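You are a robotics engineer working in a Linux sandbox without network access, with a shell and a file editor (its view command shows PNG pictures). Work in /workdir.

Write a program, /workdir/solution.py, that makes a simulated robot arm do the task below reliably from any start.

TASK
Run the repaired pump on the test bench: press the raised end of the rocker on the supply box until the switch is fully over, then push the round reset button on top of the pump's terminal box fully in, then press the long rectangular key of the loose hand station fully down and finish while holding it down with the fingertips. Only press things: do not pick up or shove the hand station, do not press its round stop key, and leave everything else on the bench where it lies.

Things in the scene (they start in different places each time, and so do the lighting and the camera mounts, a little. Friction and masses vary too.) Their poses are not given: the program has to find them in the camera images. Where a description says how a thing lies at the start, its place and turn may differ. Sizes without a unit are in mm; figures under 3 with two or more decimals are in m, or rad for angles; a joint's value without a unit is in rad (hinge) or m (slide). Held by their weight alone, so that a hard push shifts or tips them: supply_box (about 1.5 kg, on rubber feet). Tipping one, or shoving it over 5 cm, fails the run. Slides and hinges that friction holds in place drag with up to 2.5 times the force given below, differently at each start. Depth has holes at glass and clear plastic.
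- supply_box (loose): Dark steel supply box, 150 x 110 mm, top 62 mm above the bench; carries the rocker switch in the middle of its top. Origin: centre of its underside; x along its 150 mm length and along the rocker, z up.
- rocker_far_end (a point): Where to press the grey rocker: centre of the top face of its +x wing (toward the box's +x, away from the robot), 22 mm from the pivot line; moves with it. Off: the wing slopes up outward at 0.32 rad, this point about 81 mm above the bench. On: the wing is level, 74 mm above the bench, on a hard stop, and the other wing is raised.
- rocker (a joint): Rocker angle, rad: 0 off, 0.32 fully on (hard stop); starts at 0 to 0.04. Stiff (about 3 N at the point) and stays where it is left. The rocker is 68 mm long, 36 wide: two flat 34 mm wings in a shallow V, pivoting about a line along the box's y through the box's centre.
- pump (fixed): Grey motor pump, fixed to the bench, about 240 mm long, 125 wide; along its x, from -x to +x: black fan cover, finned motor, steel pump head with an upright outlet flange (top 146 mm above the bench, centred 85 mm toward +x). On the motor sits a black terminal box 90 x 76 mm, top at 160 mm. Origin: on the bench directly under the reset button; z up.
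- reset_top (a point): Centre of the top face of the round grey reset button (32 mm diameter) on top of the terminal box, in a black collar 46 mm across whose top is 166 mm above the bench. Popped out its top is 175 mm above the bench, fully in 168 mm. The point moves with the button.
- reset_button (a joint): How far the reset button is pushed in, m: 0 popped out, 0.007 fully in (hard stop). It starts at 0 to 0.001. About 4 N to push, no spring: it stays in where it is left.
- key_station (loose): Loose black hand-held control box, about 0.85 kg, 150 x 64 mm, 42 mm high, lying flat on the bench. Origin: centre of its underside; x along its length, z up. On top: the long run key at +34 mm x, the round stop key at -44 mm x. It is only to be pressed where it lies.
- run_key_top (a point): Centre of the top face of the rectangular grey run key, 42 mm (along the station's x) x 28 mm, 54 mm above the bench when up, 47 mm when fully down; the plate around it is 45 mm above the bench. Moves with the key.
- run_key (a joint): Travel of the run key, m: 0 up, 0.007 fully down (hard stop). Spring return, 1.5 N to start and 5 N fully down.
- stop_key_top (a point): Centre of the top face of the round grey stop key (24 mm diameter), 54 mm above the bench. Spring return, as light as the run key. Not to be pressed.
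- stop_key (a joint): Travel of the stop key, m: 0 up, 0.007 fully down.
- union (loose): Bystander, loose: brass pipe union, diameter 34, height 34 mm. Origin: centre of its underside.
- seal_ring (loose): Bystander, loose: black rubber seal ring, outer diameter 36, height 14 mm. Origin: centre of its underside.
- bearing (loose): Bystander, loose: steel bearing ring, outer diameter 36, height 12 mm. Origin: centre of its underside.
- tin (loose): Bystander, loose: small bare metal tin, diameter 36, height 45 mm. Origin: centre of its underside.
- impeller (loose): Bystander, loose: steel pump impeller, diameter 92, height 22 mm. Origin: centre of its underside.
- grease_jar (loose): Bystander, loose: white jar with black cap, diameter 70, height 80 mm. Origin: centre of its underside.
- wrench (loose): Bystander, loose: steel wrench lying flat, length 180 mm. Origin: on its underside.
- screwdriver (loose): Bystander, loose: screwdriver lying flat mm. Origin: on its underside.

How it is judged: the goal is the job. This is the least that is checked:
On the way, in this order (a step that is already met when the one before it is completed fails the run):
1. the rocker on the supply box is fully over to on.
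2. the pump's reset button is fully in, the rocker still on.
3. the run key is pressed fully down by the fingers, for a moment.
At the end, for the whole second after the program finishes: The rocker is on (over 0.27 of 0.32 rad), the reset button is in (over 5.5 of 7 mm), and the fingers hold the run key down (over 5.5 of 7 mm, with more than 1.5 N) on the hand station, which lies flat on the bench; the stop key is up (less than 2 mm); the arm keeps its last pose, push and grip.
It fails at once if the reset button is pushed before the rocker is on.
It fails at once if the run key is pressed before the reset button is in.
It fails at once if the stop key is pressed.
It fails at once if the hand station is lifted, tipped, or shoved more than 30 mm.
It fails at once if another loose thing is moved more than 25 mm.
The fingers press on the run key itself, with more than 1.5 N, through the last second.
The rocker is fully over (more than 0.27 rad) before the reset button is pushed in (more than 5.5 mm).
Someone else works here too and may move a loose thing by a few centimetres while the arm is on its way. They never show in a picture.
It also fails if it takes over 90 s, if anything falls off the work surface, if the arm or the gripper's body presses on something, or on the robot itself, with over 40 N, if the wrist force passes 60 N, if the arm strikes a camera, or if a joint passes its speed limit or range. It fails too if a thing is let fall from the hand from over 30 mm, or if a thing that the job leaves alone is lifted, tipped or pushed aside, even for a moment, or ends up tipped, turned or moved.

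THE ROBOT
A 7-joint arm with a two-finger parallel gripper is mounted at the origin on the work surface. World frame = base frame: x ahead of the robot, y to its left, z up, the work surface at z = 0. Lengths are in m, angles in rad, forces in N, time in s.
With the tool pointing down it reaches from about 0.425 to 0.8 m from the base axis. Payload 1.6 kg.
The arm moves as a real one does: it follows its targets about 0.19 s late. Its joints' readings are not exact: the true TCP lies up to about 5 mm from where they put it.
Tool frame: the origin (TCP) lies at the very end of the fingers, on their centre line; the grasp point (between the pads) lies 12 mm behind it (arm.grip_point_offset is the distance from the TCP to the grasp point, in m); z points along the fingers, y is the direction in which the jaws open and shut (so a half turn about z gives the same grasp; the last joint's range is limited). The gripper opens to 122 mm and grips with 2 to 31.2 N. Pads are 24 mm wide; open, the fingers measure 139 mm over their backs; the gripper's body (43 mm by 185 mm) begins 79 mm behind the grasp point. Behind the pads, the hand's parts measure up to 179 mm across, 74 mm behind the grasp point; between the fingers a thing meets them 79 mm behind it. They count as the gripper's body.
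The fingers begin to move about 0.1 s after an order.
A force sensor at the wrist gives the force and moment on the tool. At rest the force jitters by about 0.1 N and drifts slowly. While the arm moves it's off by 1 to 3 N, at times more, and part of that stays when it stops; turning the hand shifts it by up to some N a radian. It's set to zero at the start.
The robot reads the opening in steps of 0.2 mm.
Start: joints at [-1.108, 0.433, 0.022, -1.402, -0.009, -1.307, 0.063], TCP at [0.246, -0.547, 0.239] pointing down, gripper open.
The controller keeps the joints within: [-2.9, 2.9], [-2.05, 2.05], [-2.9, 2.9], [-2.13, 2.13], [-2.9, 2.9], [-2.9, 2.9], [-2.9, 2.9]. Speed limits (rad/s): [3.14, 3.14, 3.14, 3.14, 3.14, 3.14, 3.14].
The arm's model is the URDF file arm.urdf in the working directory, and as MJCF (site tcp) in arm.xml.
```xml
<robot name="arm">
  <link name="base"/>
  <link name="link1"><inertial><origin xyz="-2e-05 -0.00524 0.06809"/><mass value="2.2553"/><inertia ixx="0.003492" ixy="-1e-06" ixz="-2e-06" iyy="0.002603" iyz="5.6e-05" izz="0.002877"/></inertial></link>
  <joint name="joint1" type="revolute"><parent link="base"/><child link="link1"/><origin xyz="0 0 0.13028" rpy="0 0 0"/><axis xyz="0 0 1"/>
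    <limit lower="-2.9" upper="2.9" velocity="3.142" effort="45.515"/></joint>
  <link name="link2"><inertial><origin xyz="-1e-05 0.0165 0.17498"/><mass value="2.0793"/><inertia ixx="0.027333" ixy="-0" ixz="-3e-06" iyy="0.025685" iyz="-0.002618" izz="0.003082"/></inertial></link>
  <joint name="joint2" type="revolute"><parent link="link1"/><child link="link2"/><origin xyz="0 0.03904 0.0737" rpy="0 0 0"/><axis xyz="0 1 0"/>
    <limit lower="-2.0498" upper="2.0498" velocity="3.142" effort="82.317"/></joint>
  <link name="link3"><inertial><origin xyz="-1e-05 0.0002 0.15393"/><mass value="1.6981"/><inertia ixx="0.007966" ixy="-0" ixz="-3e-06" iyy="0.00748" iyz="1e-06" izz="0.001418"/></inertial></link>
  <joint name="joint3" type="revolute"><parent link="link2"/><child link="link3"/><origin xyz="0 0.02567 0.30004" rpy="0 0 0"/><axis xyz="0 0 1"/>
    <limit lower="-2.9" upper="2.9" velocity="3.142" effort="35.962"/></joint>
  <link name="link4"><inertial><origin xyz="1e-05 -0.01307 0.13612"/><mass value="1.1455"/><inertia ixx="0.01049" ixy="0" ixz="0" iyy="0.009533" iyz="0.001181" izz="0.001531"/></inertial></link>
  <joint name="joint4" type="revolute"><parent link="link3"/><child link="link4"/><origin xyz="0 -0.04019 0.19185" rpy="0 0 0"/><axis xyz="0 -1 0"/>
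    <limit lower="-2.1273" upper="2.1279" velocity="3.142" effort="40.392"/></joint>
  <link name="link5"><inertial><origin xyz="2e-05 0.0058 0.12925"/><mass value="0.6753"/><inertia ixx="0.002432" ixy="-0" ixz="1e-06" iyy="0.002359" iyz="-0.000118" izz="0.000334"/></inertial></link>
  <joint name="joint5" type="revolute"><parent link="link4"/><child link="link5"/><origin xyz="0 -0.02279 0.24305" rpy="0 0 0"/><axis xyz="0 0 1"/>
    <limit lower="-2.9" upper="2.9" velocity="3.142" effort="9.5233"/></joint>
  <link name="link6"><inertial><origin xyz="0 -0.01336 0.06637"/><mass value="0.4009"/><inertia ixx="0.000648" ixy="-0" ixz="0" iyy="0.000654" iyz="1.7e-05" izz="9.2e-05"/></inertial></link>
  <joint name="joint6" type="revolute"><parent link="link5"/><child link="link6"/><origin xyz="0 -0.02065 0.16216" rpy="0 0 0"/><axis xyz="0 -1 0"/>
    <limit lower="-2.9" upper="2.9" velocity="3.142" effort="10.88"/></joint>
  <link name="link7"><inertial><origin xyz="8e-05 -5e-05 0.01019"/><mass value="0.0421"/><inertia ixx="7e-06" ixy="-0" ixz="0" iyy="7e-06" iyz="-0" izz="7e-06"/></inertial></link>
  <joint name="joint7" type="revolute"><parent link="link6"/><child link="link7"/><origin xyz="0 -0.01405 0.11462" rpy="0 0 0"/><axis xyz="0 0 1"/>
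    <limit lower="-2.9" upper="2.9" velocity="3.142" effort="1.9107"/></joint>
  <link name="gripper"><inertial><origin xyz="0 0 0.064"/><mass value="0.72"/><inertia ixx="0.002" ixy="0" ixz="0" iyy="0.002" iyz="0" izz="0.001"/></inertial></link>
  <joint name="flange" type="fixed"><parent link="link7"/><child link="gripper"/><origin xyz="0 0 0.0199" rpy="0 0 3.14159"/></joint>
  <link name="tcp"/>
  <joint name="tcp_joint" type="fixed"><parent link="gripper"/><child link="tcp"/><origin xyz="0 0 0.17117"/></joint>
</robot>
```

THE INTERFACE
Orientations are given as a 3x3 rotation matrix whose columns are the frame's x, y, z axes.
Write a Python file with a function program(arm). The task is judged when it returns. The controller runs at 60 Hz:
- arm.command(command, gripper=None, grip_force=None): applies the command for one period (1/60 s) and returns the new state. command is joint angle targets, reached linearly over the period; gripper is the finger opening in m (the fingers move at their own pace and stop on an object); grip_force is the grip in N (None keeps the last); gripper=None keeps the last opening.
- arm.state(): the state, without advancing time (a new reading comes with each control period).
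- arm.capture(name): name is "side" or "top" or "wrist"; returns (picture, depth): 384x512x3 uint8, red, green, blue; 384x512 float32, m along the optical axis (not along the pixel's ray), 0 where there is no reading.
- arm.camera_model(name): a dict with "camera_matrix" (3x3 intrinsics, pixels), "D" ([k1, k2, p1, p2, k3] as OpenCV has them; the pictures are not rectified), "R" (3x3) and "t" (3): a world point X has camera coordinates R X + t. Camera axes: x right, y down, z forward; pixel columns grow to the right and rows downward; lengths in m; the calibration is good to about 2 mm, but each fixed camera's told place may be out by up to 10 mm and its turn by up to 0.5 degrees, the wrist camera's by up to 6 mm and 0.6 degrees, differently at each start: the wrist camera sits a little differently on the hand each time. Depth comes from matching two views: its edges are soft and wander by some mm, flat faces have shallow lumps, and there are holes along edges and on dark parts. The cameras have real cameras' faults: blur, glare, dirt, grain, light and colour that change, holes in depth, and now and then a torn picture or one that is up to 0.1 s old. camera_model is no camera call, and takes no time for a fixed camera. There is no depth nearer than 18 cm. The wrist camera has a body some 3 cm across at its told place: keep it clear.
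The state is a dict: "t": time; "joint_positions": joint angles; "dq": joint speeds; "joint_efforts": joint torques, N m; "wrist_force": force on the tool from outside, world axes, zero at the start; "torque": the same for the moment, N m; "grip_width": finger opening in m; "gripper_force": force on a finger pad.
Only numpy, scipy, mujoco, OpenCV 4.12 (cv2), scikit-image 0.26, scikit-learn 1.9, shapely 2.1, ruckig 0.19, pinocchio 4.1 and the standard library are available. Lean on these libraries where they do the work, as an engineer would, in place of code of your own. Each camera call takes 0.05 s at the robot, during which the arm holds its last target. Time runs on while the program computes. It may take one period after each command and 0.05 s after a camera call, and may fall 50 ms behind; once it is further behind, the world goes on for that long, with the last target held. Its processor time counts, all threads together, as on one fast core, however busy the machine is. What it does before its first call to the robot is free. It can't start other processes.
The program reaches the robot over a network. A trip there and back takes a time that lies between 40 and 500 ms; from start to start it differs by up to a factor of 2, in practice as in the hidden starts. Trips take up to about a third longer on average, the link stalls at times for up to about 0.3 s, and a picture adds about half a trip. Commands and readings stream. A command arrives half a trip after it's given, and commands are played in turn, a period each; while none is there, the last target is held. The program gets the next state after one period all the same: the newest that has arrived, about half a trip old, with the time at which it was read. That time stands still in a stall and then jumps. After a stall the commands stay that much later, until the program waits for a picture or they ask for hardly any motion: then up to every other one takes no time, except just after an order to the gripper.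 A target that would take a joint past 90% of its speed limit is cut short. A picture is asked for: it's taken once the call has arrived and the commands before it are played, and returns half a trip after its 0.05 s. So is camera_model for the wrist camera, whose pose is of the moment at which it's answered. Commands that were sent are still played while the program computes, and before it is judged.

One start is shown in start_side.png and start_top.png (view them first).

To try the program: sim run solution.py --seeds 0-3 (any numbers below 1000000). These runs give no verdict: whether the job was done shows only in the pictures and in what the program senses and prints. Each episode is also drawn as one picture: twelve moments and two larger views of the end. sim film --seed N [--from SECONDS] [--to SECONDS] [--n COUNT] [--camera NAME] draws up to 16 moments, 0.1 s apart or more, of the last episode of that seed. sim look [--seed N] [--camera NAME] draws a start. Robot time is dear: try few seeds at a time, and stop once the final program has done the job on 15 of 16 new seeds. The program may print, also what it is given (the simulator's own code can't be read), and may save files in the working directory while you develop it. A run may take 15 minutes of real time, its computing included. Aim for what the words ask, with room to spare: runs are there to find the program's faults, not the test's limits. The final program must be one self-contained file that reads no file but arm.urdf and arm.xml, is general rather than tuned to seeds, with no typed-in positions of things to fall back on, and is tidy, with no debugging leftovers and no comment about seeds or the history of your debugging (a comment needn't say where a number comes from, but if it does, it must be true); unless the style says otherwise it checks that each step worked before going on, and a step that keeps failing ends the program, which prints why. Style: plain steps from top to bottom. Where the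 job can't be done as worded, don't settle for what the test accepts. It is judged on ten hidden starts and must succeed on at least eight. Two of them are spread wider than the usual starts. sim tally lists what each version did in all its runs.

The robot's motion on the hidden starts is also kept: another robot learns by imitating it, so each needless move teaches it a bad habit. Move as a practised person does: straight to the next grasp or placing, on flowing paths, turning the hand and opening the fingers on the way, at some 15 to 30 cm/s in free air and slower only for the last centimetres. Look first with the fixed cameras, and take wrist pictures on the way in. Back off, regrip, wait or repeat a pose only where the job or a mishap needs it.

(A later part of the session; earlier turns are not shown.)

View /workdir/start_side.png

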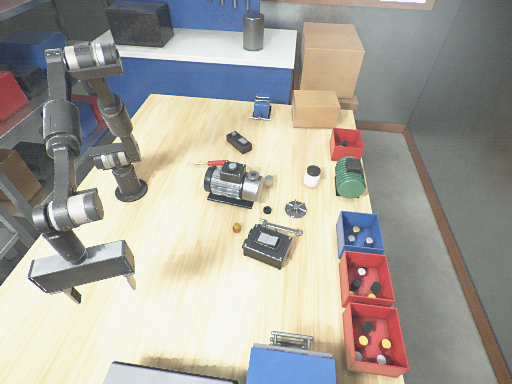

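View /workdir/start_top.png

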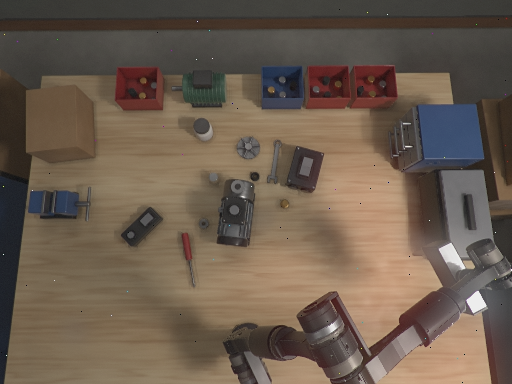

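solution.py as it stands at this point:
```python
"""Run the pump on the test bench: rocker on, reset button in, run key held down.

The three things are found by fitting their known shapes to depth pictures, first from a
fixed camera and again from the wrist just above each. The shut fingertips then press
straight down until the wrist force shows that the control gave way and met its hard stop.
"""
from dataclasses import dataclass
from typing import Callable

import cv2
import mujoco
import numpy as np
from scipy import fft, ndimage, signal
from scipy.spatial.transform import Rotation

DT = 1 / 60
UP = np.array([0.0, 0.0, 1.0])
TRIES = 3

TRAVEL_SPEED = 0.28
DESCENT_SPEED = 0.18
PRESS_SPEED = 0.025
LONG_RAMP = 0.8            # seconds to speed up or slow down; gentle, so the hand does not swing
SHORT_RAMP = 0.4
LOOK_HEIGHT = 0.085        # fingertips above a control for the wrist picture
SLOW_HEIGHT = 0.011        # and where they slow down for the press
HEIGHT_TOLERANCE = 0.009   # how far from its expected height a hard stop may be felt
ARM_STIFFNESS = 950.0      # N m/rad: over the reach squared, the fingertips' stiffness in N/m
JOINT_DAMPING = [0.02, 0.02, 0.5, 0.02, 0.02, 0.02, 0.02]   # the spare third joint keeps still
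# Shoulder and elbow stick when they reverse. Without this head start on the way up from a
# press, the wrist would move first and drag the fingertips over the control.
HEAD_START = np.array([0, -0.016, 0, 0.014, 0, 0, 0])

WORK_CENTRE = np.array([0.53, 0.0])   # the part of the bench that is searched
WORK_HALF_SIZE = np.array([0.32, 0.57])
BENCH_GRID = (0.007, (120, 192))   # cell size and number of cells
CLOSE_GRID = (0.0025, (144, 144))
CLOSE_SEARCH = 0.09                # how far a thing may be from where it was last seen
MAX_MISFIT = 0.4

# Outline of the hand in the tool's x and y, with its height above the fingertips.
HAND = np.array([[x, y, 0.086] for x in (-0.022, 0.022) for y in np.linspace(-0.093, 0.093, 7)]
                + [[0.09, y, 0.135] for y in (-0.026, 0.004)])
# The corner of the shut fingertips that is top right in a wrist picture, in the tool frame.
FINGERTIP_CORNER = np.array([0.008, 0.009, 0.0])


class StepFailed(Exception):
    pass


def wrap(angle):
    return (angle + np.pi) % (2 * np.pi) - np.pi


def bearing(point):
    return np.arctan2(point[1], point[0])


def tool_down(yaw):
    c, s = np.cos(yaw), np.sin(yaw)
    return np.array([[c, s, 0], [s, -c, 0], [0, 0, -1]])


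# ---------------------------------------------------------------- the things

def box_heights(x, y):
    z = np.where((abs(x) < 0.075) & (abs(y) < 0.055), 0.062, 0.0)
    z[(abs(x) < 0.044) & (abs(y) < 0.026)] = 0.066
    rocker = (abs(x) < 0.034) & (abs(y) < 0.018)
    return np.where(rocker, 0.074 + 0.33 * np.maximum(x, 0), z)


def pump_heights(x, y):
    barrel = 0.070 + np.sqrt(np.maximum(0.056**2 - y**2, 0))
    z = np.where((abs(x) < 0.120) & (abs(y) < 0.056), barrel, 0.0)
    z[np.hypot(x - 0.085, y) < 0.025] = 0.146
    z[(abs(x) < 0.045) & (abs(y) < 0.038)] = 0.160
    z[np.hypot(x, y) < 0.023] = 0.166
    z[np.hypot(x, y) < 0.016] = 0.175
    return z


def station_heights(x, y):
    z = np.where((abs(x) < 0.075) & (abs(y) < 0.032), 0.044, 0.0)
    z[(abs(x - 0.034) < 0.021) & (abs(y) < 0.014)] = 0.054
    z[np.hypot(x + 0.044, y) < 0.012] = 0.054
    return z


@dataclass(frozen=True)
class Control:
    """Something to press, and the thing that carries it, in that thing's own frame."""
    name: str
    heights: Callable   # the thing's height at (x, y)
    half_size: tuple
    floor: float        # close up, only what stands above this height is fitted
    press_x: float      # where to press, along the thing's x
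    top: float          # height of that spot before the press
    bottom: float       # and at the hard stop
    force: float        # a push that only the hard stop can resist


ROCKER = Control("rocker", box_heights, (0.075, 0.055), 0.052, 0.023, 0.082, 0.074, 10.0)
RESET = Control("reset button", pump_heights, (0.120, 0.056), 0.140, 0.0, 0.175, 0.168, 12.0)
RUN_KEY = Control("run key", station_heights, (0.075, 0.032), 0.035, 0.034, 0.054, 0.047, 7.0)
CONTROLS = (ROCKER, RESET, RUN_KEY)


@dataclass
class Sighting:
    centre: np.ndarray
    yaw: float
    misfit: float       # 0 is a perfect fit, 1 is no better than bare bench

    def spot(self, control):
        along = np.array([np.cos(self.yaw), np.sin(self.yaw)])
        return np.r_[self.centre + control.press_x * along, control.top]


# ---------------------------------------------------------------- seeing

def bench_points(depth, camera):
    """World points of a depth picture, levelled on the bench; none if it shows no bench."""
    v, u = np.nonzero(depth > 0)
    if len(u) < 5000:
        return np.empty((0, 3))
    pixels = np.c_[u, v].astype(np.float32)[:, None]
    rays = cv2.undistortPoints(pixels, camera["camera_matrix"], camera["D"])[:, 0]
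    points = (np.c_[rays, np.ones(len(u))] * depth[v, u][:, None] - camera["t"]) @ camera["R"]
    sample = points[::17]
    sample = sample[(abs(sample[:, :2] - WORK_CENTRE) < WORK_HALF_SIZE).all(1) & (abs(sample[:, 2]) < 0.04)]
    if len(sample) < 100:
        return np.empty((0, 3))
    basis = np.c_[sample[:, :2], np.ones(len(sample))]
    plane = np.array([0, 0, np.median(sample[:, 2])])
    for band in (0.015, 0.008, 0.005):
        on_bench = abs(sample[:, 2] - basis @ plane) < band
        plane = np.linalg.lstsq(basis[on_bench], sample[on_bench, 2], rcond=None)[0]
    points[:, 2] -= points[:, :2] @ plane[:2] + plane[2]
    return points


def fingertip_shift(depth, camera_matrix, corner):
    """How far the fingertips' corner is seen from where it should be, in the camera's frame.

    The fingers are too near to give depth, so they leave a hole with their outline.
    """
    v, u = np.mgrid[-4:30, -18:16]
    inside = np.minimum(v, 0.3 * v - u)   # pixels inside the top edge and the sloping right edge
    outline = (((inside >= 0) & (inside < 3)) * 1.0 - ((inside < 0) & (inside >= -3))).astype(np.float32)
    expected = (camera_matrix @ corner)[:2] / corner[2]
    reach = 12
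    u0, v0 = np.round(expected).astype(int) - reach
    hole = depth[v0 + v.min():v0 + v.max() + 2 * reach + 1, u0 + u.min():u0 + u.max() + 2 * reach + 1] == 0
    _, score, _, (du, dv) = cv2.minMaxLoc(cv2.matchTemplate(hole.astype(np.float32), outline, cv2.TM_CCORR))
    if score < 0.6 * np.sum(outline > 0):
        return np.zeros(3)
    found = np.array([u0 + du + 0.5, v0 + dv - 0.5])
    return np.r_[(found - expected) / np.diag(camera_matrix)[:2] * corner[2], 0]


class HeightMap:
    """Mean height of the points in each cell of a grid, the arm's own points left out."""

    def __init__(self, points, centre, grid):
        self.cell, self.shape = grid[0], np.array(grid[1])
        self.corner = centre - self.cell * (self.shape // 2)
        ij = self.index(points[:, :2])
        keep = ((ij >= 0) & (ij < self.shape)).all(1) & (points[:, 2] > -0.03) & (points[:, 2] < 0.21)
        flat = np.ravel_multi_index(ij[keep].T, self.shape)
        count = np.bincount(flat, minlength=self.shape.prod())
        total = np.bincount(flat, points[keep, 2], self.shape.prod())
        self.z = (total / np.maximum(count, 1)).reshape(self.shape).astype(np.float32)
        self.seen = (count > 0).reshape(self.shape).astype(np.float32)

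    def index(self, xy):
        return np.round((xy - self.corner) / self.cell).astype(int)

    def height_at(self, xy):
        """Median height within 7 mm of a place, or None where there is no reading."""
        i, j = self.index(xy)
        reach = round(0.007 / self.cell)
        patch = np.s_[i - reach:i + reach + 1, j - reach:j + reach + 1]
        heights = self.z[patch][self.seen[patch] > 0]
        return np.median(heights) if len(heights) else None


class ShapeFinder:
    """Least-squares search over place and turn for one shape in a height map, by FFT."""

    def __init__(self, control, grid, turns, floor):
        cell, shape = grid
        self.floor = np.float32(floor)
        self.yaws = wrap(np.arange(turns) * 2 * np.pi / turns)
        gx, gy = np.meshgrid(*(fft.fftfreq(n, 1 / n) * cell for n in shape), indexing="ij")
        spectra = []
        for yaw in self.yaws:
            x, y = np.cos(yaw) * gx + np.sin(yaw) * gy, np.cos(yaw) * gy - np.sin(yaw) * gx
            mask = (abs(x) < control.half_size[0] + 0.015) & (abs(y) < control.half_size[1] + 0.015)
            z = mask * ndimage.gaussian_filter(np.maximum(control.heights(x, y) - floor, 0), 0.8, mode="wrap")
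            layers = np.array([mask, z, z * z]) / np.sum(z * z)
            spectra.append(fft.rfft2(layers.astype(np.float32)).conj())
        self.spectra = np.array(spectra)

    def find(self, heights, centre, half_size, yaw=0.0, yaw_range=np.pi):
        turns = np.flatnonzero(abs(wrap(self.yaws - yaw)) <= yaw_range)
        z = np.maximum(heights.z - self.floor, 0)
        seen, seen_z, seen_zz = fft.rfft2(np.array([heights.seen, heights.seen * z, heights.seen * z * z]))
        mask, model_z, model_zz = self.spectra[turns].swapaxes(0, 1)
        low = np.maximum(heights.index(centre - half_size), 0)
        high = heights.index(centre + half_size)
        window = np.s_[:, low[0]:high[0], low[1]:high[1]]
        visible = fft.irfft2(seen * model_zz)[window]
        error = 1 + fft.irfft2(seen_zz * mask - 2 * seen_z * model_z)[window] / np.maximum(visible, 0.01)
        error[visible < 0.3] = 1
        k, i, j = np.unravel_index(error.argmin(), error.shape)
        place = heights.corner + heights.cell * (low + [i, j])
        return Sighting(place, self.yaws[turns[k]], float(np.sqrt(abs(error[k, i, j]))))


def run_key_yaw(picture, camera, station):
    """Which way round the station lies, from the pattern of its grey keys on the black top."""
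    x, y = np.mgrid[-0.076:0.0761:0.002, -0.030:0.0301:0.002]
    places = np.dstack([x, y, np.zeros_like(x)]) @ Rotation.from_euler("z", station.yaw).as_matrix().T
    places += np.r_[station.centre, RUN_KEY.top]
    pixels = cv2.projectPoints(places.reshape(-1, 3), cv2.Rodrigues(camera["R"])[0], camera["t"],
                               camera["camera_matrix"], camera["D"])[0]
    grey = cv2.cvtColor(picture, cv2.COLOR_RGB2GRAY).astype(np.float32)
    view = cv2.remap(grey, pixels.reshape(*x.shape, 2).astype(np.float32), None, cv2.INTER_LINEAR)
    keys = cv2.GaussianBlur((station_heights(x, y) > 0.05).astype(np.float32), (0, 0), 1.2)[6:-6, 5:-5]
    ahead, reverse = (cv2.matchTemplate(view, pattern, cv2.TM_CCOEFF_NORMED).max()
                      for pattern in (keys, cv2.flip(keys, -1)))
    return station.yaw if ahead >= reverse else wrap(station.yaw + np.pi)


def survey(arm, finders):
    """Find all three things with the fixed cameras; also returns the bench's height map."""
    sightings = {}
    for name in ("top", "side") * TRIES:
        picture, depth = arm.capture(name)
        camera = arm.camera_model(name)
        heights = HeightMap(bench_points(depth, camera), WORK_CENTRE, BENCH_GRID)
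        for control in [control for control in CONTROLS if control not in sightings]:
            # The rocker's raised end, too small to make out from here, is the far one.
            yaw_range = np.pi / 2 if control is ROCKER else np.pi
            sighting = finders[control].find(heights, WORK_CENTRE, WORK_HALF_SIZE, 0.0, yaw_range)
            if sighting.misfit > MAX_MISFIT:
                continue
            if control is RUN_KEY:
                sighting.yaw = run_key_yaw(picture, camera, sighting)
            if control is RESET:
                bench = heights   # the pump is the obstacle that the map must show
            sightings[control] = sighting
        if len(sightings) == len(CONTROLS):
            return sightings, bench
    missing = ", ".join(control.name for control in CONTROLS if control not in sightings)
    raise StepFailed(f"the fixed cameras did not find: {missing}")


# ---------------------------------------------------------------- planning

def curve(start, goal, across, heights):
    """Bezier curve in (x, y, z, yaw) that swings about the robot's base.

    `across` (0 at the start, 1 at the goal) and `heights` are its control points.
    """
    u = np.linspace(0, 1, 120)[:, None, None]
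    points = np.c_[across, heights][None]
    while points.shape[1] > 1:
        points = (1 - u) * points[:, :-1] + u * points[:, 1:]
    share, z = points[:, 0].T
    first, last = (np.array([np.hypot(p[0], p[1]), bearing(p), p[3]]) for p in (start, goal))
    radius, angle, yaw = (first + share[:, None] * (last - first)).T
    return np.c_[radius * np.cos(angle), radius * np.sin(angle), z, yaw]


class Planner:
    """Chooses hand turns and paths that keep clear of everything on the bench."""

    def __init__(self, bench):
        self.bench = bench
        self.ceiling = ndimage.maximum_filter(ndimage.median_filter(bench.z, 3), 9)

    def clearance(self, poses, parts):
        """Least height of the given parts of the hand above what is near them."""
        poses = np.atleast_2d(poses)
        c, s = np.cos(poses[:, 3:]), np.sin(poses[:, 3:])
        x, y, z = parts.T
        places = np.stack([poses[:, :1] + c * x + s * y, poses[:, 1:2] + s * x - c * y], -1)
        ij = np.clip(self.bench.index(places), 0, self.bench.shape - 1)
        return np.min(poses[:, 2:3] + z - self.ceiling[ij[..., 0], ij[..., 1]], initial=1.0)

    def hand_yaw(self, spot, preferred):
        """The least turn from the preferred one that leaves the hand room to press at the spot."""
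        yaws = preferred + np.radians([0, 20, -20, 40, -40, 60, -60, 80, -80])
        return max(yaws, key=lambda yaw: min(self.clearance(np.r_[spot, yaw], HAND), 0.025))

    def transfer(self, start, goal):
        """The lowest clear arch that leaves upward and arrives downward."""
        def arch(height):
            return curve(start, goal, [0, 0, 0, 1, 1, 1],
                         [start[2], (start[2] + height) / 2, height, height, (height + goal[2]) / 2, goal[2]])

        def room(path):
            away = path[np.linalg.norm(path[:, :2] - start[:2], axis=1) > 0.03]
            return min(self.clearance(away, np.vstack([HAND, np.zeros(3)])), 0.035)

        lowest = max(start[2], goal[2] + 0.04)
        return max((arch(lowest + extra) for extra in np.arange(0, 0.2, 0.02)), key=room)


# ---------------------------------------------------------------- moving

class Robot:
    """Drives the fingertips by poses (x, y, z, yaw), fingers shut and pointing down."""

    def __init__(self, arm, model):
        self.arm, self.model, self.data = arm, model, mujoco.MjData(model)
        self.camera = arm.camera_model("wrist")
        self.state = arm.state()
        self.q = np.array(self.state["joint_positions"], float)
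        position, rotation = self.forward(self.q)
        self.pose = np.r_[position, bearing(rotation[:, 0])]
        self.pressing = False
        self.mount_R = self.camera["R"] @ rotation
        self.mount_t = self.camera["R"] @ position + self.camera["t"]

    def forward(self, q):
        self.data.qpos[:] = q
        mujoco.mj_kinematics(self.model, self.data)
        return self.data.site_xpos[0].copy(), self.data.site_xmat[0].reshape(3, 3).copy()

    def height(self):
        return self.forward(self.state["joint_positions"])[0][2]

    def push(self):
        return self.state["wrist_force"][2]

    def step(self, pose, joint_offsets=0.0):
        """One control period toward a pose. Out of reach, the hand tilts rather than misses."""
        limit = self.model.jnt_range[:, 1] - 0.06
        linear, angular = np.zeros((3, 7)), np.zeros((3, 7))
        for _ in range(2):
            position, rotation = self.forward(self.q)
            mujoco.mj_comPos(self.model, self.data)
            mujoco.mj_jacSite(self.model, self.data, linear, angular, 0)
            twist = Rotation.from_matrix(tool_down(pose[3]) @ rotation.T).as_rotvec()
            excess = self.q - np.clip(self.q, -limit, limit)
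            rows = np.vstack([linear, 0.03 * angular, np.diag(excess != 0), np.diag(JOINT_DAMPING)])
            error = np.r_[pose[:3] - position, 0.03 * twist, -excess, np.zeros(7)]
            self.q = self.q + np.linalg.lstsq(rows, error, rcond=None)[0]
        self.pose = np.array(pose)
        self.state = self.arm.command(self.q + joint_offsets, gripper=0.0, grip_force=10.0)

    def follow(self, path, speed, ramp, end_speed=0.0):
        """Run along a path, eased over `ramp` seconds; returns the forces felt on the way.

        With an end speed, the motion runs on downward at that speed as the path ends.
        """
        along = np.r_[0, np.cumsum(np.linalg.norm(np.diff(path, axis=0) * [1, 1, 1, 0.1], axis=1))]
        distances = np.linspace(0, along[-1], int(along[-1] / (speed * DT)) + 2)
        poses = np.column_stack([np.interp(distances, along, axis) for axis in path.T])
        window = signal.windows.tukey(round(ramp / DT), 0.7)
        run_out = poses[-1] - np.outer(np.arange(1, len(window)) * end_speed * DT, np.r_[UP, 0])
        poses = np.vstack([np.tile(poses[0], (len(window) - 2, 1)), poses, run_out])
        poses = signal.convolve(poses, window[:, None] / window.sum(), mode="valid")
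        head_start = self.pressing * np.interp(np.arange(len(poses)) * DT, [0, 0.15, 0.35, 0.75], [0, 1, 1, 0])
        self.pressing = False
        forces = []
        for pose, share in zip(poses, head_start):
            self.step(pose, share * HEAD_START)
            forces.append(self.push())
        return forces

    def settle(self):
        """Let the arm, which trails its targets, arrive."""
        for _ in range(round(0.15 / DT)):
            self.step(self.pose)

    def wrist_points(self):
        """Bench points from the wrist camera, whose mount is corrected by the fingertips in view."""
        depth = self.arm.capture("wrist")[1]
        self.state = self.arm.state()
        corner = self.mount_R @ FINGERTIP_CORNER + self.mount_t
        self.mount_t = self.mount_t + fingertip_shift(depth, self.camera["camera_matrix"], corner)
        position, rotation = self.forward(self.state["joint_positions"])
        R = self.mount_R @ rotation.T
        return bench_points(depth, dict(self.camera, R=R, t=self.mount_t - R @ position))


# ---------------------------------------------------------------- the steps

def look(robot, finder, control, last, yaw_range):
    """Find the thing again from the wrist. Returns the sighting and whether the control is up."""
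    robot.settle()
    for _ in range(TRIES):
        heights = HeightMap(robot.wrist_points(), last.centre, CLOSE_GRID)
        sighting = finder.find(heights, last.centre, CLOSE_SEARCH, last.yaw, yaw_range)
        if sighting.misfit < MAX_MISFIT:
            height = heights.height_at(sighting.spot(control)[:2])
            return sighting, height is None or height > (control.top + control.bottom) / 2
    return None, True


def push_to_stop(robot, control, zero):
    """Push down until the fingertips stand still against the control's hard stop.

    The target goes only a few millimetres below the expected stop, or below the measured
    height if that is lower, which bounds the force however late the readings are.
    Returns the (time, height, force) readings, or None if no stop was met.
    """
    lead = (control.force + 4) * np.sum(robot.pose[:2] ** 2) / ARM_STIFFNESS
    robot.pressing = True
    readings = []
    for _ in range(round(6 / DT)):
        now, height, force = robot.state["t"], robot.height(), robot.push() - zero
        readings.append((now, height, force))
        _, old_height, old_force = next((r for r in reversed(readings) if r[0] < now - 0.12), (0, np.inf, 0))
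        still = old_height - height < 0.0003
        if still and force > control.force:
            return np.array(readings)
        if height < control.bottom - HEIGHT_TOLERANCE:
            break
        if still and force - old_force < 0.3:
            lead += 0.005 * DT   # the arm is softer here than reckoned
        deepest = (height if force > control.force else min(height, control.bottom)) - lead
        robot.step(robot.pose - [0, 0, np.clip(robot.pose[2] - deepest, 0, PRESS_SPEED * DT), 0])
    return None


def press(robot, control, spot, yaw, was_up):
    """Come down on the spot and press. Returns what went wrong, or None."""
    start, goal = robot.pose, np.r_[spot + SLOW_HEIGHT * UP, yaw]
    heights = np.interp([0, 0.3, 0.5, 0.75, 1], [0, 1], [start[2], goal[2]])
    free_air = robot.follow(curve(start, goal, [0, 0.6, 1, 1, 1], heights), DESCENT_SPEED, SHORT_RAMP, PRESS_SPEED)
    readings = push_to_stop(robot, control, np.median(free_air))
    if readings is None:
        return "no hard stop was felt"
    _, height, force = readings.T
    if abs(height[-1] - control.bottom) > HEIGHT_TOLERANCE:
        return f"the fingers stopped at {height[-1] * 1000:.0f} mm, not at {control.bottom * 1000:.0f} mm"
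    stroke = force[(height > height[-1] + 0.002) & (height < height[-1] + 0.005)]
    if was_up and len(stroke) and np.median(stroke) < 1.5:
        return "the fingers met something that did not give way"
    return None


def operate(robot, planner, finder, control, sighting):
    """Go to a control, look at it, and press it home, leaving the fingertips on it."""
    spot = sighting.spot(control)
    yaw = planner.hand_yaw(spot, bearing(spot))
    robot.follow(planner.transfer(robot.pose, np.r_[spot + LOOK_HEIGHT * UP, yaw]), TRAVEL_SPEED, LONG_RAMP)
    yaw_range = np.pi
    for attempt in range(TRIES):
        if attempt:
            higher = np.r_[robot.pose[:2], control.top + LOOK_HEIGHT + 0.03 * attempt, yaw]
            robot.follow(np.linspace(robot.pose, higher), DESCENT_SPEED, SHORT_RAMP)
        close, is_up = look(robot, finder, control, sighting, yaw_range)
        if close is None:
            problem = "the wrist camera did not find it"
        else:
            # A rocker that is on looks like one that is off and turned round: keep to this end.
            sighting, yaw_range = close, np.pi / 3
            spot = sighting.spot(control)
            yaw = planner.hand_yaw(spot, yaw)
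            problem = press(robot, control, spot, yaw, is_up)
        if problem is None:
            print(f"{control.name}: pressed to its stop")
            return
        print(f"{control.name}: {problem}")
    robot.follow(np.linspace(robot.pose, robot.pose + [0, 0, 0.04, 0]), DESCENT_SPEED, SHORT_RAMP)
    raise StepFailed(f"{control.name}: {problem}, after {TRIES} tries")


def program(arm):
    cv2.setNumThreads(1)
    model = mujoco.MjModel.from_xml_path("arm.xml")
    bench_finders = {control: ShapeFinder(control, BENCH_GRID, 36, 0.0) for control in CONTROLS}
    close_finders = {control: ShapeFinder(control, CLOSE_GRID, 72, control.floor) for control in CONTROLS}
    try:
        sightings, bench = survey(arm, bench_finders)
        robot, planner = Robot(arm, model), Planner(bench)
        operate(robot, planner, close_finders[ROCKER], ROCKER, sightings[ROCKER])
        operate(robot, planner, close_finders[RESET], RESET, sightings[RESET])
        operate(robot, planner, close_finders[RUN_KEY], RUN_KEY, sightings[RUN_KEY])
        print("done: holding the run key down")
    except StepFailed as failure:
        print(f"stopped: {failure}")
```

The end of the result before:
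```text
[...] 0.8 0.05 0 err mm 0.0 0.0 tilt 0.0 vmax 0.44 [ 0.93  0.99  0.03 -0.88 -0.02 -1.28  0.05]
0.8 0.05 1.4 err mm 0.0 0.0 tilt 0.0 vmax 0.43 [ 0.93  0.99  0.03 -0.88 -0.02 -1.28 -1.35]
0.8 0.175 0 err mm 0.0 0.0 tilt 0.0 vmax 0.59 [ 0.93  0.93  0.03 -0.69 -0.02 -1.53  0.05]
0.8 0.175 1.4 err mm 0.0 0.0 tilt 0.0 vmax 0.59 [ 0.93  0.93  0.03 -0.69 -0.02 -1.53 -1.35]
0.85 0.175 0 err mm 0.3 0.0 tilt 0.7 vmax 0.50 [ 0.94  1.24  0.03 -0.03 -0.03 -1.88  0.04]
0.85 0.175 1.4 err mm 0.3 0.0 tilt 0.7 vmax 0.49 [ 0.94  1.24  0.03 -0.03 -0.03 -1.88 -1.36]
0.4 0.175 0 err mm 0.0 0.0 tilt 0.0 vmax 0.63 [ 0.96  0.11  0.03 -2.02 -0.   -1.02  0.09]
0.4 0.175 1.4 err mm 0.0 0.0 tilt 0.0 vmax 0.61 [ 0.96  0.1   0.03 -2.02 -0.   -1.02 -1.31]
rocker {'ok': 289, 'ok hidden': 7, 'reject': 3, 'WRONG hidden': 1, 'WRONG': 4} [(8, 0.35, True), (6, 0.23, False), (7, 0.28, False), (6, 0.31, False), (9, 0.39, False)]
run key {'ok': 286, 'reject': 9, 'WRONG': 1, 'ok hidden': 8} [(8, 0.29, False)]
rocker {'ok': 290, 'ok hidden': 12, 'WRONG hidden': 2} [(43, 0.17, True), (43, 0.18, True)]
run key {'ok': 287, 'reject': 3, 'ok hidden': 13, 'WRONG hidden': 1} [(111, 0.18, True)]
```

```bash
cd /workdir; python - <<'E'
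s=open('solution.py').read()
a=s.index("def operate(");b=s.index("def program(")
s=s[:a]+'''def operate(robot, planner, finder, control, sighting):
    """Go to a control, look at it, and press it home, leaving the fingertips on it."""
    spot = sighting.spot(control)
    viewpoint = np.r_[spot + LOOK_HEIGHT * UP, planner.hand_yaw(spot, bearing(spot))]
    path, yaw_range = planner.transfer(robot.pose, viewpoint), np.pi
    for _ in range(TRIES):
        robot.follow(path, TRAVEL_SPEED, LONG_RAMP)
        close, is_up = look(robot, finder, control, sighting, yaw_range)
        if close is None:
            problem = "the wrist camera did not find it"
            # Draw back and up, to uncover what the fingers hide.
            yaw = robot.pose[3]
            path = planner.transfer(robot.pose, robot.pose + [-0.04 * np.cos(yaw), -0.04 * np.sin(yaw), 0.03, 0])
        else:
            # A rocker that is on looks like one that is off and turned round: keep to this end.
            sighting, yaw_range = close, np.pi / 3
            spot = sighting.spot(control)
            problem = press(robot, control, np.r_[spot, planner.hand_yaw(spot, robot.pose[3])], is_up)
            path = np.linspace(robot.pose, robot.pose + [0, 0, LOOK_HEIGHT + 0.04, 0])
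        if problem is None:
            print(f"{control.name}: pressed to its stop")
            return
        print(f"{control.name}: {problem}")
    if robot.pressing:
        robot.follow(path, TRAVEL_SPEED, LONG_RAMP)
    raise StepFailed(f"{control.name}: {problem}, after {TRIES} tries")


'''+s[b:]
def rep(a,b):
    global s
    assert s.count(a)==1,a
    s=s.replace(a,b)
rep("def press(robot, control, spot, yaw, was_up):","def press(robot, control, target, was_up):")
rep("Come down on the spot and press.","Come down on the target pose and press.")
rep("np.r_[spot + SLOW_HEIGHT * UP, yaw]","target + [0, 0, SLOW_HEIGHT, 0]")
rep("        error[visible < 0.3] = 1\n","        error[visible < 0.3] = 1   # too little of the shape is in view to judge\n")
open('solution.py','w').write(s)
open('inj.py','w').write('''
CHECK=0
_l2, _n = look, {}
def look(robot, finder, control, last, yr):
    r = _l2(robot, finder, control, last, yr)
    _n[control] = _n.get(control, 0) + 1
    if _n[control] == 1:
        if control is RUN_KEY: return None, True
        if control is ROCKER: r[0].centre = r[0].centre + 0.036 * np.array([-np.sin(r[0].yaw), np.cos(r[0].yaw)])
    return r
''')
E
cat solution.py wrap.py inj.py > dev_inj.py; sim run dev_inj.py --seeds 26 | grep -v drawn; cat solution.py; awk 'length>120' solution.py
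```

```text
seed 26: ran (30.16 s, 0.38 s of it while the program computed)
  peaks (forces smoothed over 0.04 s; joint_speed as a share of its limit): {'wrist_N': 14.73, 'joint_speed': 0.17}
  printed:
      look t=5.2 (488 119 29 m0.18) (495 114 29 m0.15) True shift [ 8. -5.] turn 0
    rocker: no hard stop was felt
      look t=10.4 (477 145 29 m0.15) (495 117 29 m0.15) True shift [ 18. -27.] turn -3
      push 1.4s stop err 0.3 F 10.2 stroke F 4.8 zero 0.6
    rocker: pressed to its stop
      look t=16.3 (551 -329 -19 m0.12) (558 -324 -19 m0.12) True shift [7. 5.] turn 0
      push 1.4s stop err 0.0 F 12.5 stroke F 9.3 zero 0.8
    reset button: pressed to its stop
      look t=23.1 (523 392 160 m0.22) (525 389 165 m0.21) True shift [ 2. -3.] turn 0
    run key: the wrist camera did not find it
      look t=25.1 (523 392 160 m0.22) (525 389 165 m0.20) True shift [ 2. -3.] turn 0
      push 1.4s stop err -0.4 F 10.6 stroke F 3.4 zero 0.8
    run key: pressed to its stop
    done: holding the run key down
      final force [-3.9 -2.5 13.4]
    /workdir/logs/1799216971_28384.pkl
1 run
"""Run the pump on the test bench: rocker on, reset button in, run key held down.

The three things are found by fitting their known shapes to depth pictures, first from a
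fixed camera and again from the wrist just above each. The shut fingertips then press
straight down until the wrist force shows that the control gave way and met its hard stop.
"""
from dataclasses import dataclass
from typing import Callable

import cv2
import mujoco
import numpy as np
from scipy import fft, ndimage, signal
from scipy.spatial.transform import Rotation

DT = 1 / 60
UP = np.array([0.0, 0.0, 1.0])
TRIES = 3

TRAVEL_SPEED = 0.28
DESCENT_SPEED = 0.18
PRESS_SPEED = 0.025
LONG_RAMP = 0.8            # seconds to speed up or slow down; gentle, so the hand does not swing
SHORT_RAMP = 0.4
LOOK_HEIGHT = 0.085        # fingertips above a control for the wrist picture
SLOW_HEIGHT = 0.011        # and where they slow down for the press
HEIGHT_TOLERANCE = 0.009   # how far from its expected height a hard stop may be felt
ARM_STIFFNESS = 950.0      # N m/rad: over the reach squared, the fingertips' stiffness in N/m
JOINT_DAMPING = [0.02, 0.02, 0.5, 0.02, 0.02, 0.02, 0.02]   # the spare third joint keeps still
# Shoulder and elbow stick when they reverse. Without this head start on the way up from a
# press, the wrist would move first and drag the fingertips over the control.
HEAD_START = np.array([0, -0.016, 0, 0.014, 0, 0, 0])

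WORK_CENTRE = np.array([0.53, 0.0])   # the part of the bench that is searched
WORK_HALF_SIZE = np.array([0.32, 0.57])
BENCH_GRID = (0.007, (120, 192))   # cell size and number of cells
CLOSE_GRID = (0.0025, (144, 144))
CLOSE_SEARCH = 0.09                # how far a thing may be from where it was last seen
MAX_MISFIT = 0.4

# Outline of the hand in the tool's x and y, with its height above the fingertips.
HAND = np.array([[x, y, 0.086] for x in (-0.022, 0.022) for y in np.linspace(-0.093, 0.093, 7)]
                + [[0.09, y, 0.135] for y in (-0.026, 0.004)])
# The corner of the shut fingertips that is top right in a wrist picture, in the tool frame.
FINGERTIP_CORNER = np.array([0.008, 0.009, 0.0])


class StepFailed(Exception):
    pass


def wrap(angle):
    return (angle + np.pi) % (2 * np.pi) - np.pi


def bearing(point):
    return np.arctan2(point[1], point[0])


def tool_down(yaw):
    c, s = np.cos(yaw), np.sin(yaw)
    return np.array([[c, s, 0], [s, -c, 0], [0, 0, -1]])


# ---------------------------------------------------------------- the things

def box_heights(x, y):
    z = np.where((abs(x) < 0.075) & (abs(y) < 0.055), 0.062, 0.0)
    z[(abs(x) < 0.044) & (abs(y) < 0.026)] = 0.066
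    rocker = (abs(x) < 0.034) & (abs(y) < 0.018)
    return np.where(rocker, 0.074 + 0.33 * np.maximum(x, 0), z)


def pump_heights(x, y):
    barrel = 0.070 + np.sqrt(np.maximum(0.056**2 - y**2, 0))
    z = np.where((abs(x) < 0.120) & (abs(y) < 0.056), barrel, 0.0)
    z[np.hypot(x - 0.085, y) < 0.025] = 0.146
    z[(abs(x) < 0.045) & (abs(y) < 0.038)] = 0.160
    z[np.hypot(x, y) < 0.023] = 0.166
    z[np.hypot(x, y) < 0.016] = 0.175
    return z


def station_heights(x, y):
    z = np.where((abs(x) < 0.075) & (abs(y) < 0.032), 0.044, 0.0)
    z[(abs(x - 0.034) < 0.021) & (abs(y) < 0.014)] = 0.054
    z[np.hypot(x + 0.044, y) < 0.012] = 0.054
    return z


@dataclass(frozen=True)
class Control:
    """Something to press, and the thing that carries it, in that thing's own frame."""
    name: str
    heights: Callable   # the thing's height at (x, y)
    half_size: tuple
    floor: float        # close up, only what stands above this height is fitted
    press_x: float      # where to press, along the thing's x
    top: float          # height of that spot before the press
    bottom: float       # and at the hard stop
    force: float        # a push that only the hard stop can resist


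ROCKER = Control("rocker", box_heights, (0.075, 0.055), 0.052, 0.023, 0.082, 0.074, 10.0)
RESET = Control("reset button", pump_heights, (0.120, 0.056), 0.140, 0.0, 0.175, 0.168, 12.0)
RUN_KEY = Control("run key", station_heights, (0.075, 0.032), 0.035, 0.034, 0.054, 0.047, 7.0)
CONTROLS = (ROCKER, RESET, RUN_KEY)


@dataclass
class Sighting:
    centre: np.ndarray
    yaw: float
    misfit: float       # 0 is a perfect fit, 1 is no better than bare bench

    def spot(self, control):
        along = np.array([np.cos(self.yaw), np.sin(self.yaw)])
        return np.r_[self.centre + control.press_x * along, control.top]


# ---------------------------------------------------------------- seeing

def bench_points(depth, camera):
    """World points of a depth picture, levelled on the bench; none if it shows no bench."""
    v, u = np.nonzero(depth > 0)
    if len(u) < 5000:
        return np.empty((0, 3))
    pixels = np.c_[u, v].astype(np.float32)[:, None]
    rays = cv2.undistortPoints(pixels, camera["camera_matrix"], camera["D"])[:, 0]
    points = (np.c_[rays, np.ones(len(u))] * depth[v, u][:, None] - camera["t"]) @ camera["R"]
    sample = points[::17]
    sample = sample[(abs(sample[:, :2] - WORK_CENTRE) < WORK_HALF_SIZE).all(1) & (abs(sample[:, 2]) < 0.04)]
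    if len(sample) < 100:
        return np.empty((0, 3))
    basis = np.c_[sample[:, :2], np.ones(len(sample))]
    plane = np.array([0, 0, np.median(sample[:, 2])])
    for band in (0.015, 0.008, 0.005):
        on_bench = abs(sample[:, 2] - basis @ plane) < band
        plane = np.linalg.lstsq(basis[on_bench], sample[on_bench, 2], rcond=None)[0]
    points[:, 2] -= points[:, :2] @ plane[:2] + plane[2]
    return points


def fingertip_shift(depth, camera_matrix, corner):
    """How far the fingertips' corner is seen from where it should be, in the camera's frame.

    The fingers are too near to give depth, so they leave a hole with their outline.
    """
    v, u = np.mgrid[-4:30, -18:16]
    inside = np.minimum(v, 0.3 * v - u)   # pixels inside the top edge and the sloping right edge
    outline = (((inside >= 0) & (inside < 3)) * 1.0 - ((inside < 0) & (inside >= -3))).astype(np.float32)
    expected = (camera_matrix @ corner)[:2] / corner[2]
    reach = 12
    u0, v0 = np.round(expected).astype(int) - reach
    hole = depth[v0 + v.min():v0 + v.max() + 2 * reach + 1, u0 + u.min():u0 + u.max() + 2 * reach + 1] == 0
    _, score, _, (du, dv) = cv2.minMaxLoc(cv2.matchTemplate(hole.astype(np.float32), outline, cv2.TM_CCORR))
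    if score < 0.6 * np.sum(outline > 0):
        return np.zeros(3)
    found = np.array([u0 + du + 0.5, v0 + dv - 0.5])
    return np.r_[(found - expected) / np.diag(camera_matrix)[:2] * corner[2], 0]


class HeightMap:
    """Mean height of the points in each cell of a grid, the arm's own points left out."""

    def __init__(self, points, centre, grid):
        self.cell, self.shape = grid[0], np.array(grid[1])
        self.corner = centre - self.cell * (self.shape // 2)
        ij = self.index(points[:, :2])
        keep = ((ij >= 0) & (ij < self.shape)).all(1) & (points[:, 2] > -0.03) & (points[:, 2] < 0.21)
        flat = np.ravel_multi_index(ij[keep].T, self.shape)
        count = np.bincount(flat, minlength=self.shape.prod())
        total = np.bincount(flat, points[keep, 2], self.shape.prod())
        self.z = (total / np.maximum(count, 1)).reshape(self.shape).astype(np.float32)
        self.seen = (count > 0).reshape(self.shape).astype(np.float32)

    def index(self, xy):
        return np.round((xy - self.corner) / self.cell).astype(int)

    def height_at(self, xy):
        """Median height within 7 mm of a place, or None where there is no reading."""
        i, j = self.index(xy)
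        reach = round(0.007 / self.cell)
        patch = np.s_[i - reach:i + reach + 1, j - reach:j + reach + 1]
        heights = self.z[patch][self.seen[patch] > 0]
        return np.median(heights) if len(heights) else None


class ShapeFinder:
    """Least-squares search over place and turn for one shape in a height map, by FFT."""

    def __init__(self, control, grid, turns, floor):
        cell, shape = grid
        self.floor = np.float32(floor)
        self.yaws = wrap(np.arange(turns) * 2 * np.pi / turns)
        gx, gy = np.meshgrid(*(fft.fftfreq(n, 1 / n) * cell for n in shape), indexing="ij")
        spectra = []
        for yaw in self.yaws:
            x, y = np.cos(yaw) * gx + np.sin(yaw) * gy, np.cos(yaw) * gy - np.sin(yaw) * gx
            mask = (abs(x) < control.half_size[0] + 0.015) & (abs(y) < control.half_size[1] + 0.015)
            z = mask * ndimage.gaussian_filter(np.maximum(control.heights(x, y) - floor, 0), 0.8, mode="wrap")
            layers = np.array([mask, z, z * z]) / np.sum(z * z)
            spectra.append(fft.rfft2(layers.astype(np.float32)).conj())
        self.spectra = np.array(spectra)

    def find(self, heights, centre, half_size, yaw=0.0, yaw_range=np.pi):
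        turns = np.flatnonzero(abs(wrap(self.yaws - yaw)) <= yaw_range)
        z = np.maximum(heights.z - self.floor, 0)
        seen, seen_z, seen_zz = fft.rfft2(np.array([heights.seen, heights.seen * z, heights.seen * z * z]))
        mask, model_z, model_zz = self.spectra[turns].swapaxes(0, 1)
        low = np.maximum(heights.index(centre - half_size), 0)
        high = heights.index(centre + half_size)
        window = np.s_[:, low[0]:high[0], low[1]:high[1]]
        visible = fft.irfft2(seen * model_zz)[window]
        error = 1 + fft.irfft2(seen_zz * mask - 2 * seen_z * model_z)[window] / np.maximum(visible, 0.01)
        error[visible < 0.3] = 1   # too little of the shape is in view to judge
        k, i, j = np.unravel_index(error.argmin(), error.shape)
        place = heights.corner + heights.cell * (low + [i, j])
        return Sighting(place, self.yaws[turns[k]], float(np.sqrt(abs(error[k, i, j]))))


def run_key_yaw(picture, camera, station):
    """Which way round the station lies, from the pattern of its grey keys on the black top."""
    x, y = np.mgrid[-0.076:0.0761:0.002, -0.030:0.0301:0.002]
    places = np.dstack([x, y, np.zeros_like(x)]) @ Rotation.from_euler("z", station.yaw).as_matrix().T
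    places += np.r_[station.centre, RUN_KEY.top]
    pixels = cv2.projectPoints(places.reshape(-1, 3), cv2.Rodrigues(camera["R"])[0], camera["t"],
                               camera["camera_matrix"], camera["D"])[0]
    grey = cv2.cvtColor(picture, cv2.COLOR_RGB2GRAY).astype(np.float32)
    view = cv2.remap(grey, pixels.reshape(*x.shape, 2).astype(np.float32), None, cv2.INTER_LINEAR)
    keys = cv2.GaussianBlur((station_heights(x, y) > 0.05).astype(np.float32), (0, 0), 1.2)[6:-6, 5:-5]
    ahead, reverse = (cv2.matchTemplate(view, pattern, cv2.TM_CCOEFF_NORMED).max()
                      for pattern in (keys, cv2.flip(keys, -1)))
    return station.yaw if ahead >= reverse else wrap(station.yaw + np.pi)


def survey(arm, finders):
    """Find all three things with the fixed cameras; also returns the bench's height map."""
    sightings = {}
    for name in ("top", "side") * TRIES:
        picture, depth = arm.capture(name)
        camera = arm.camera_model(name)
        heights = HeightMap(bench_points(depth, camera), WORK_CENTRE, BENCH_GRID)
        for control in [control for control in CONTROLS if control not in sightings]:
            # The rocker's raised end, too small to make out from here, is the far one.
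            yaw_range = np.pi / 2 if control is ROCKER else np.pi
            sighting = finders[control].find(heights, WORK_CENTRE, WORK_HALF_SIZE, 0.0, yaw_range)
            if sighting.misfit > MAX_MISFIT:
                continue
            if control is RUN_KEY:
                sighting.yaw = run_key_yaw(picture, camera, sighting)
            if control is RESET:
                bench = heights   # the pump is the obstacle that the map must show
            sightings[control] = sighting
        if len(sightings) == len(CONTROLS):
            return sightings, bench
    missing = ", ".join(control.name for control in CONTROLS if control not in sightings)
    raise StepFailed(f"the fixed cameras did not find: {missing}")


# ---------------------------------------------------------------- planning

def curve(start, goal, across, heights):
    """Bezier curve in (x, y, z, yaw) that swings about the robot's base.

    `across` (0 at the start, 1 at the goal) and `heights` are its control points.
    """
    u = np.linspace(0, 1, 120)[:, None, None]
    points = np.c_[across, heights][None]
    while points.shape[1] > 1:
        points = (1 - u) * points[:, :-1] + u * points[:, 1:]
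    share, z = points[:, 0].T
    first, last = (np.array([np.hypot(p[0], p[1]), bearing(p), p[3]]) for p in (start, goal))
    radius, angle, yaw = (first + share[:, None] * (last - first)).T
    return np.c_[radius * np.cos(angle), radius * np.sin(angle), z, yaw]


class Planner:
    """Chooses hand turns and paths that keep clear of everything on the bench."""

    def __init__(self, bench):
        self.bench = bench
        self.ceiling = ndimage.maximum_filter(ndimage.median_filter(bench.z, 3), 9)

    def clearance(self, poses, parts):
        """Least height of the given parts of the hand above what is near them."""
        poses = np.atleast_2d(poses)
        c, s = np.cos(poses[:, 3:]), np.sin(poses[:, 3:])
        x, y, z = parts.T
        places = np.stack([poses[:, :1] + c * x + s * y, poses[:, 1:2] + s * x - c * y], -1)
        ij = np.clip(self.bench.index(places), 0, self.bench.shape - 1)
        return np.min(poses[:, 2:3] + z - self.ceiling[ij[..., 0], ij[..., 1]], initial=1.0)

    def hand_yaw(self, spot, preferred):
        """The least turn from the preferred one that leaves the hand room to press at the spot."""
        yaws = preferred + np.radians([0, 20, -20, 40, -40, 60, -60, 80, -80])
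        return max(yaws, key=lambda yaw: min(self.clearance(np.r_[spot, yaw], HAND), 0.025))

    def transfer(self, start, goal):
        """The lowest clear arch that leaves upward and arrives downward."""
        def arch(height):
            return curve(start, goal, [0, 0, 0, 1, 1, 1],
                         [start[2], (start[2] + height) / 2, height, height, (height + goal[2]) / 2, goal[2]])

        def room(path):
            away = path[np.linalg.norm(path[:, :2] - start[:2], axis=1) > 0.03]
            return min(self.clearance(away, np.vstack([HAND, np.zeros(3)])), 0.035)

        lowest = max(start[2], goal[2] + 0.04)
        return max((arch(lowest + extra) for extra in np.arange(0, 0.2, 0.02)), key=room)


# ---------------------------------------------------------------- moving

class Robot:
    """Drives the fingertips by poses (x, y, z, yaw), fingers shut and pointing down."""

    def __init__(self, arm, model):
        self.arm, self.model, self.data = arm, model, mujoco.MjData(model)
        self.camera = arm.camera_model("wrist")
        self.state = arm.state()
        self.q = np.array(self.state["joint_positions"], float)
        position, rotation = self.forward(self.q)
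        self.pose = np.r_[position, bearing(rotation[:, 0])]
        self.pressing = False
        self.mount_R = self.camera["R"] @ rotation
        self.mount_t = self.camera["R"] @ position + self.camera["t"]

    def forward(self, q):
        self.data.qpos[:] = q
        mujoco.mj_kinematics(self.model, self.data)
        return self.data.site_xpos[0].copy(), self.data.site_xmat[0].reshape(3, 3).copy()

    def height(self):
        return self.forward(self.state["joint_positions"])[0][2]

    def push(self):
        return self.state["wrist_force"][2]

    def step(self, pose, joint_offsets=0.0):
        """One control period toward a pose. Out of reach, the hand tilts rather than misses."""
        limit = self.model.jnt_range[:, 1] - 0.06
        linear, angular = np.zeros((3, 7)), np.zeros((3, 7))
        for _ in range(2):
            position, rotation = self.forward(self.q)
            mujoco.mj_comPos(self.model, self.data)
            mujoco.mj_jacSite(self.model, self.data, linear, angular, 0)
            twist = Rotation.from_matrix(tool_down(pose[3]) @ rotation.T).as_rotvec()
            excess = self.q - np.clip(self.q, -limit, limit)
            rows = np.vstack([linear, 0.03 * angular, np.diag(excess != 0), np.diag(JOINT_DAMPING)])
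            error = np.r_[pose[:3] - position, 0.03 * twist, -excess, np.zeros(7)]
            self.q = self.q + np.linalg.lstsq(rows, error, rcond=None)[0]
        self.pose = np.array(pose)
        self.state = self.arm.command(self.q + joint_offsets, gripper=0.0, grip_force=10.0)

    def follow(self, path, speed, ramp, end_speed=0.0):
        """Run along a path, eased over `ramp` seconds; returns the forces felt on the way.

        With an end speed, the motion runs on downward at that speed as the path ends.
        """
        along = np.r_[0, np.cumsum(np.linalg.norm(np.diff(path, axis=0) * [1, 1, 1, 0.1], axis=1))]
        distances = np.linspace(0, along[-1], int(along[-1] / (speed * DT)) + 2)
        poses = np.column_stack([np.interp(distances, along, axis) for axis in path.T])
        window = signal.windows.tukey(round(ramp / DT), 0.7)
        run_out = poses[-1] - np.outer(np.arange(1, len(window)) * end_speed * DT, np.r_[UP, 0])
        poses = np.vstack([np.tile(poses[0], (len(window) - 2, 1)), poses, run_out])
        poses = signal.convolve(poses, window[:, None] / window.sum(), mode="valid")
        head_start = self.pressing * np.interp(np.arange(len(poses)) * DT, [0, 0.15, 0.35, 0.75], [0, 1, 1, 0])
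        self.pressing = False
        forces = []
        for pose, share in zip(poses, head_start):
            self.step(pose, share * HEAD_START)
            forces.append(self.push())
        return forces

    def settle(self):
        """Let the arm, which trails its targets, arrive."""
        for _ in range(round(0.15 / DT)):
            self.step(self.pose)

    def wrist_points(self):
        """Bench points from the wrist camera, whose mount is corrected by the fingertips in view."""
        depth = self.arm.capture("wrist")[1]
        self.state = self.arm.state()
        corner = self.mount_R @ FINGERTIP_CORNER + self.mount_t
        self.mount_t = self.mount_t + fingertip_shift(depth, self.camera["camera_matrix"], corner)
        position, rotation = self.forward(self.state["joint_positions"])
        R = self.mount_R @ rotation.T
        return bench_points(depth, dict(self.camera, R=R, t=self.mount_t - R @ position))


# ---------------------------------------------------------------- the steps

def look(robot, finder, control, last, yaw_range):
    """Find the thing again from the wrist. Returns the sighting and whether the control is up."""
    robot.settle()
    for _ in range(TRIES):
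        heights = HeightMap(robot.wrist_points(), last.centre, CLOSE_GRID)
        sighting = finder.find(heights, last.centre, CLOSE_SEARCH, last.yaw, yaw_range)
        if sighting.misfit < MAX_MISFIT:
            height = heights.height_at(sighting.spot(control)[:2])
            return sighting, height is None or height > (control.top + control.bottom) / 2
    return None, True


def push_to_stop(robot, control, zero):
    """Push down until the fingertips stand still against the control's hard stop.

    The target goes only a few millimetres below the expected stop, or below the measured
    height if that is lower, which bounds the force however late the readings are.
    Returns the (time, height, force) readings, or None if no stop was met.
    """
    lead = (control.force + 4) * np.sum(robot.pose[:2] ** 2) / ARM_STIFFNESS
    robot.pressing = True
    readings = []
    for _ in range(round(6 / DT)):
        now, height, force = robot.state["t"], robot.height(), robot.push() - zero
        readings.append((now, height, force))
        _, old_height, old_force = next((r for r in reversed(readings) if r[0] < now - 0.12), (0, np.inf, 0))
        still = old_height - height < 0.0003
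        if still and force > control.force:
            return np.array(readings)
        if height < control.bottom - HEIGHT_TOLERANCE:
            break
        if still and force - old_force < 0.3:
            lead += 0.005 * DT   # the arm is softer here than reckoned
        deepest = (height if force > control.force else min(height, control.bottom)) - lead
        robot.step(robot.pose - [0, 0, np.clip(robot.pose[2] - deepest, 0, PRESS_SPEED * DT), 0])
    return None


def press(robot, control, target, was_up):
    """Come down on the target pose and press. Returns what went wrong, or None."""
    start, goal = robot.pose, target + [0, 0, SLOW_HEIGHT, 0]
    heights = np.interp([0, 0.3, 0.5, 0.75, 1], [0, 1], [start[2], goal[2]])
    free_air = robot.follow(curve(start, goal, [0, 0.6, 1, 1, 1], heights), DESCENT_SPEED, SHORT_RAMP, PRESS_SPEED)
    readings = push_to_stop(robot, control, np.median(free_air))
    if readings is None:
        return "no hard stop was felt"
    _, height, force = readings.T
    if abs(height[-1] - control.bottom) > HEIGHT_TOLERANCE:
        return f"the fingers stopped at {height[-1] * 1000:.0f} mm, not at {control.bottom * 1000:.0f} mm"
    stroke = force[(height > height[-1] + 0.002) & (height < height[-1] + 0.005)]
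    if was_up and len(stroke) and np.median(stroke) < 1.5:
        return "the fingers met something that did not give way"
    return None


def operate(robot, planner, finder, control, sighting):
    """Go to a control, look at it, and press it home, leaving the fingertips on it."""
    spot = sighting.spot(control)
    viewpoint = np.r_[spot + LOOK_HEIGHT * UP, planner.hand_yaw(spot, bearing(spot))]
    path, yaw_range = planner.transfer(robot.pose, viewpoint), np.pi
    for _ in range(TRIES):
        robot.follow(path, TRAVEL_SPEED, LONG_RAMP)
        close, is_up = look(robot, finder, control, sighting, yaw_range)
        if close is None:
            problem = "the wrist camera did not find it"
            # Draw back and up, to uncover what the fingers hide.
            yaw = robot.pose[3]
            path = planner.transfer(robot.pose, robot.pose + [-0.04 * np.cos(yaw), -0.04 * np.sin(yaw), 0.03, 0])
        else:
            # A rocker that is on looks like one that is off and turned round: keep to this end.
            sighting, yaw_range = close, np.pi / 3
            spot = sighting.spot(control)
            problem = press(robot, control, np.r_[spot, planner.hand_yaw(spot, robot.pose[3])], is_up)
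            path = np.linspace(robot.pose, robot.pose + [0, 0, LOOK_HEIGHT + 0.04, 0])
        if problem is None:
            print(f"{control.name}: pressed to its stop")
            return
        print(f"{control.name}: {problem}")
    if robot.pressing:
        robot.follow(path, TRAVEL_SPEED, LONG_RAMP)
    raise StepFailed(f"{control.name}: {problem}, after {TRIES} tries")


def program(arm):
    cv2.setNumThreads(1)
    model = mujoco.MjModel.from_xml_path("arm.xml")
    bench_finders = {control: ShapeFinder(control, BENCH_GRID, 36, 0.0) for control in CONTROLS}
    close_finders = {control: ShapeFinder(control, CLOSE_GRID, 72, control.floor) for control in CONTROLS}
    try:
        sightings, bench = survey(arm, bench_finders)
        robot, planner = Robot(arm, model), Planner(bench)
        operate(robot, planner, close_finders[ROCKER], ROCKER, sightings[ROCKER])
        operate(robot, planner, close_finders[RESET], RESET, sightings[RESET])
        operate(robot, planner, close_finders[RUN_KEY], RUN_KEY, sightings[RUN_KEY])
        print("done: holding the run key down")
    except StepFailed as failure:
        print(f"stopped: {failure}")
```

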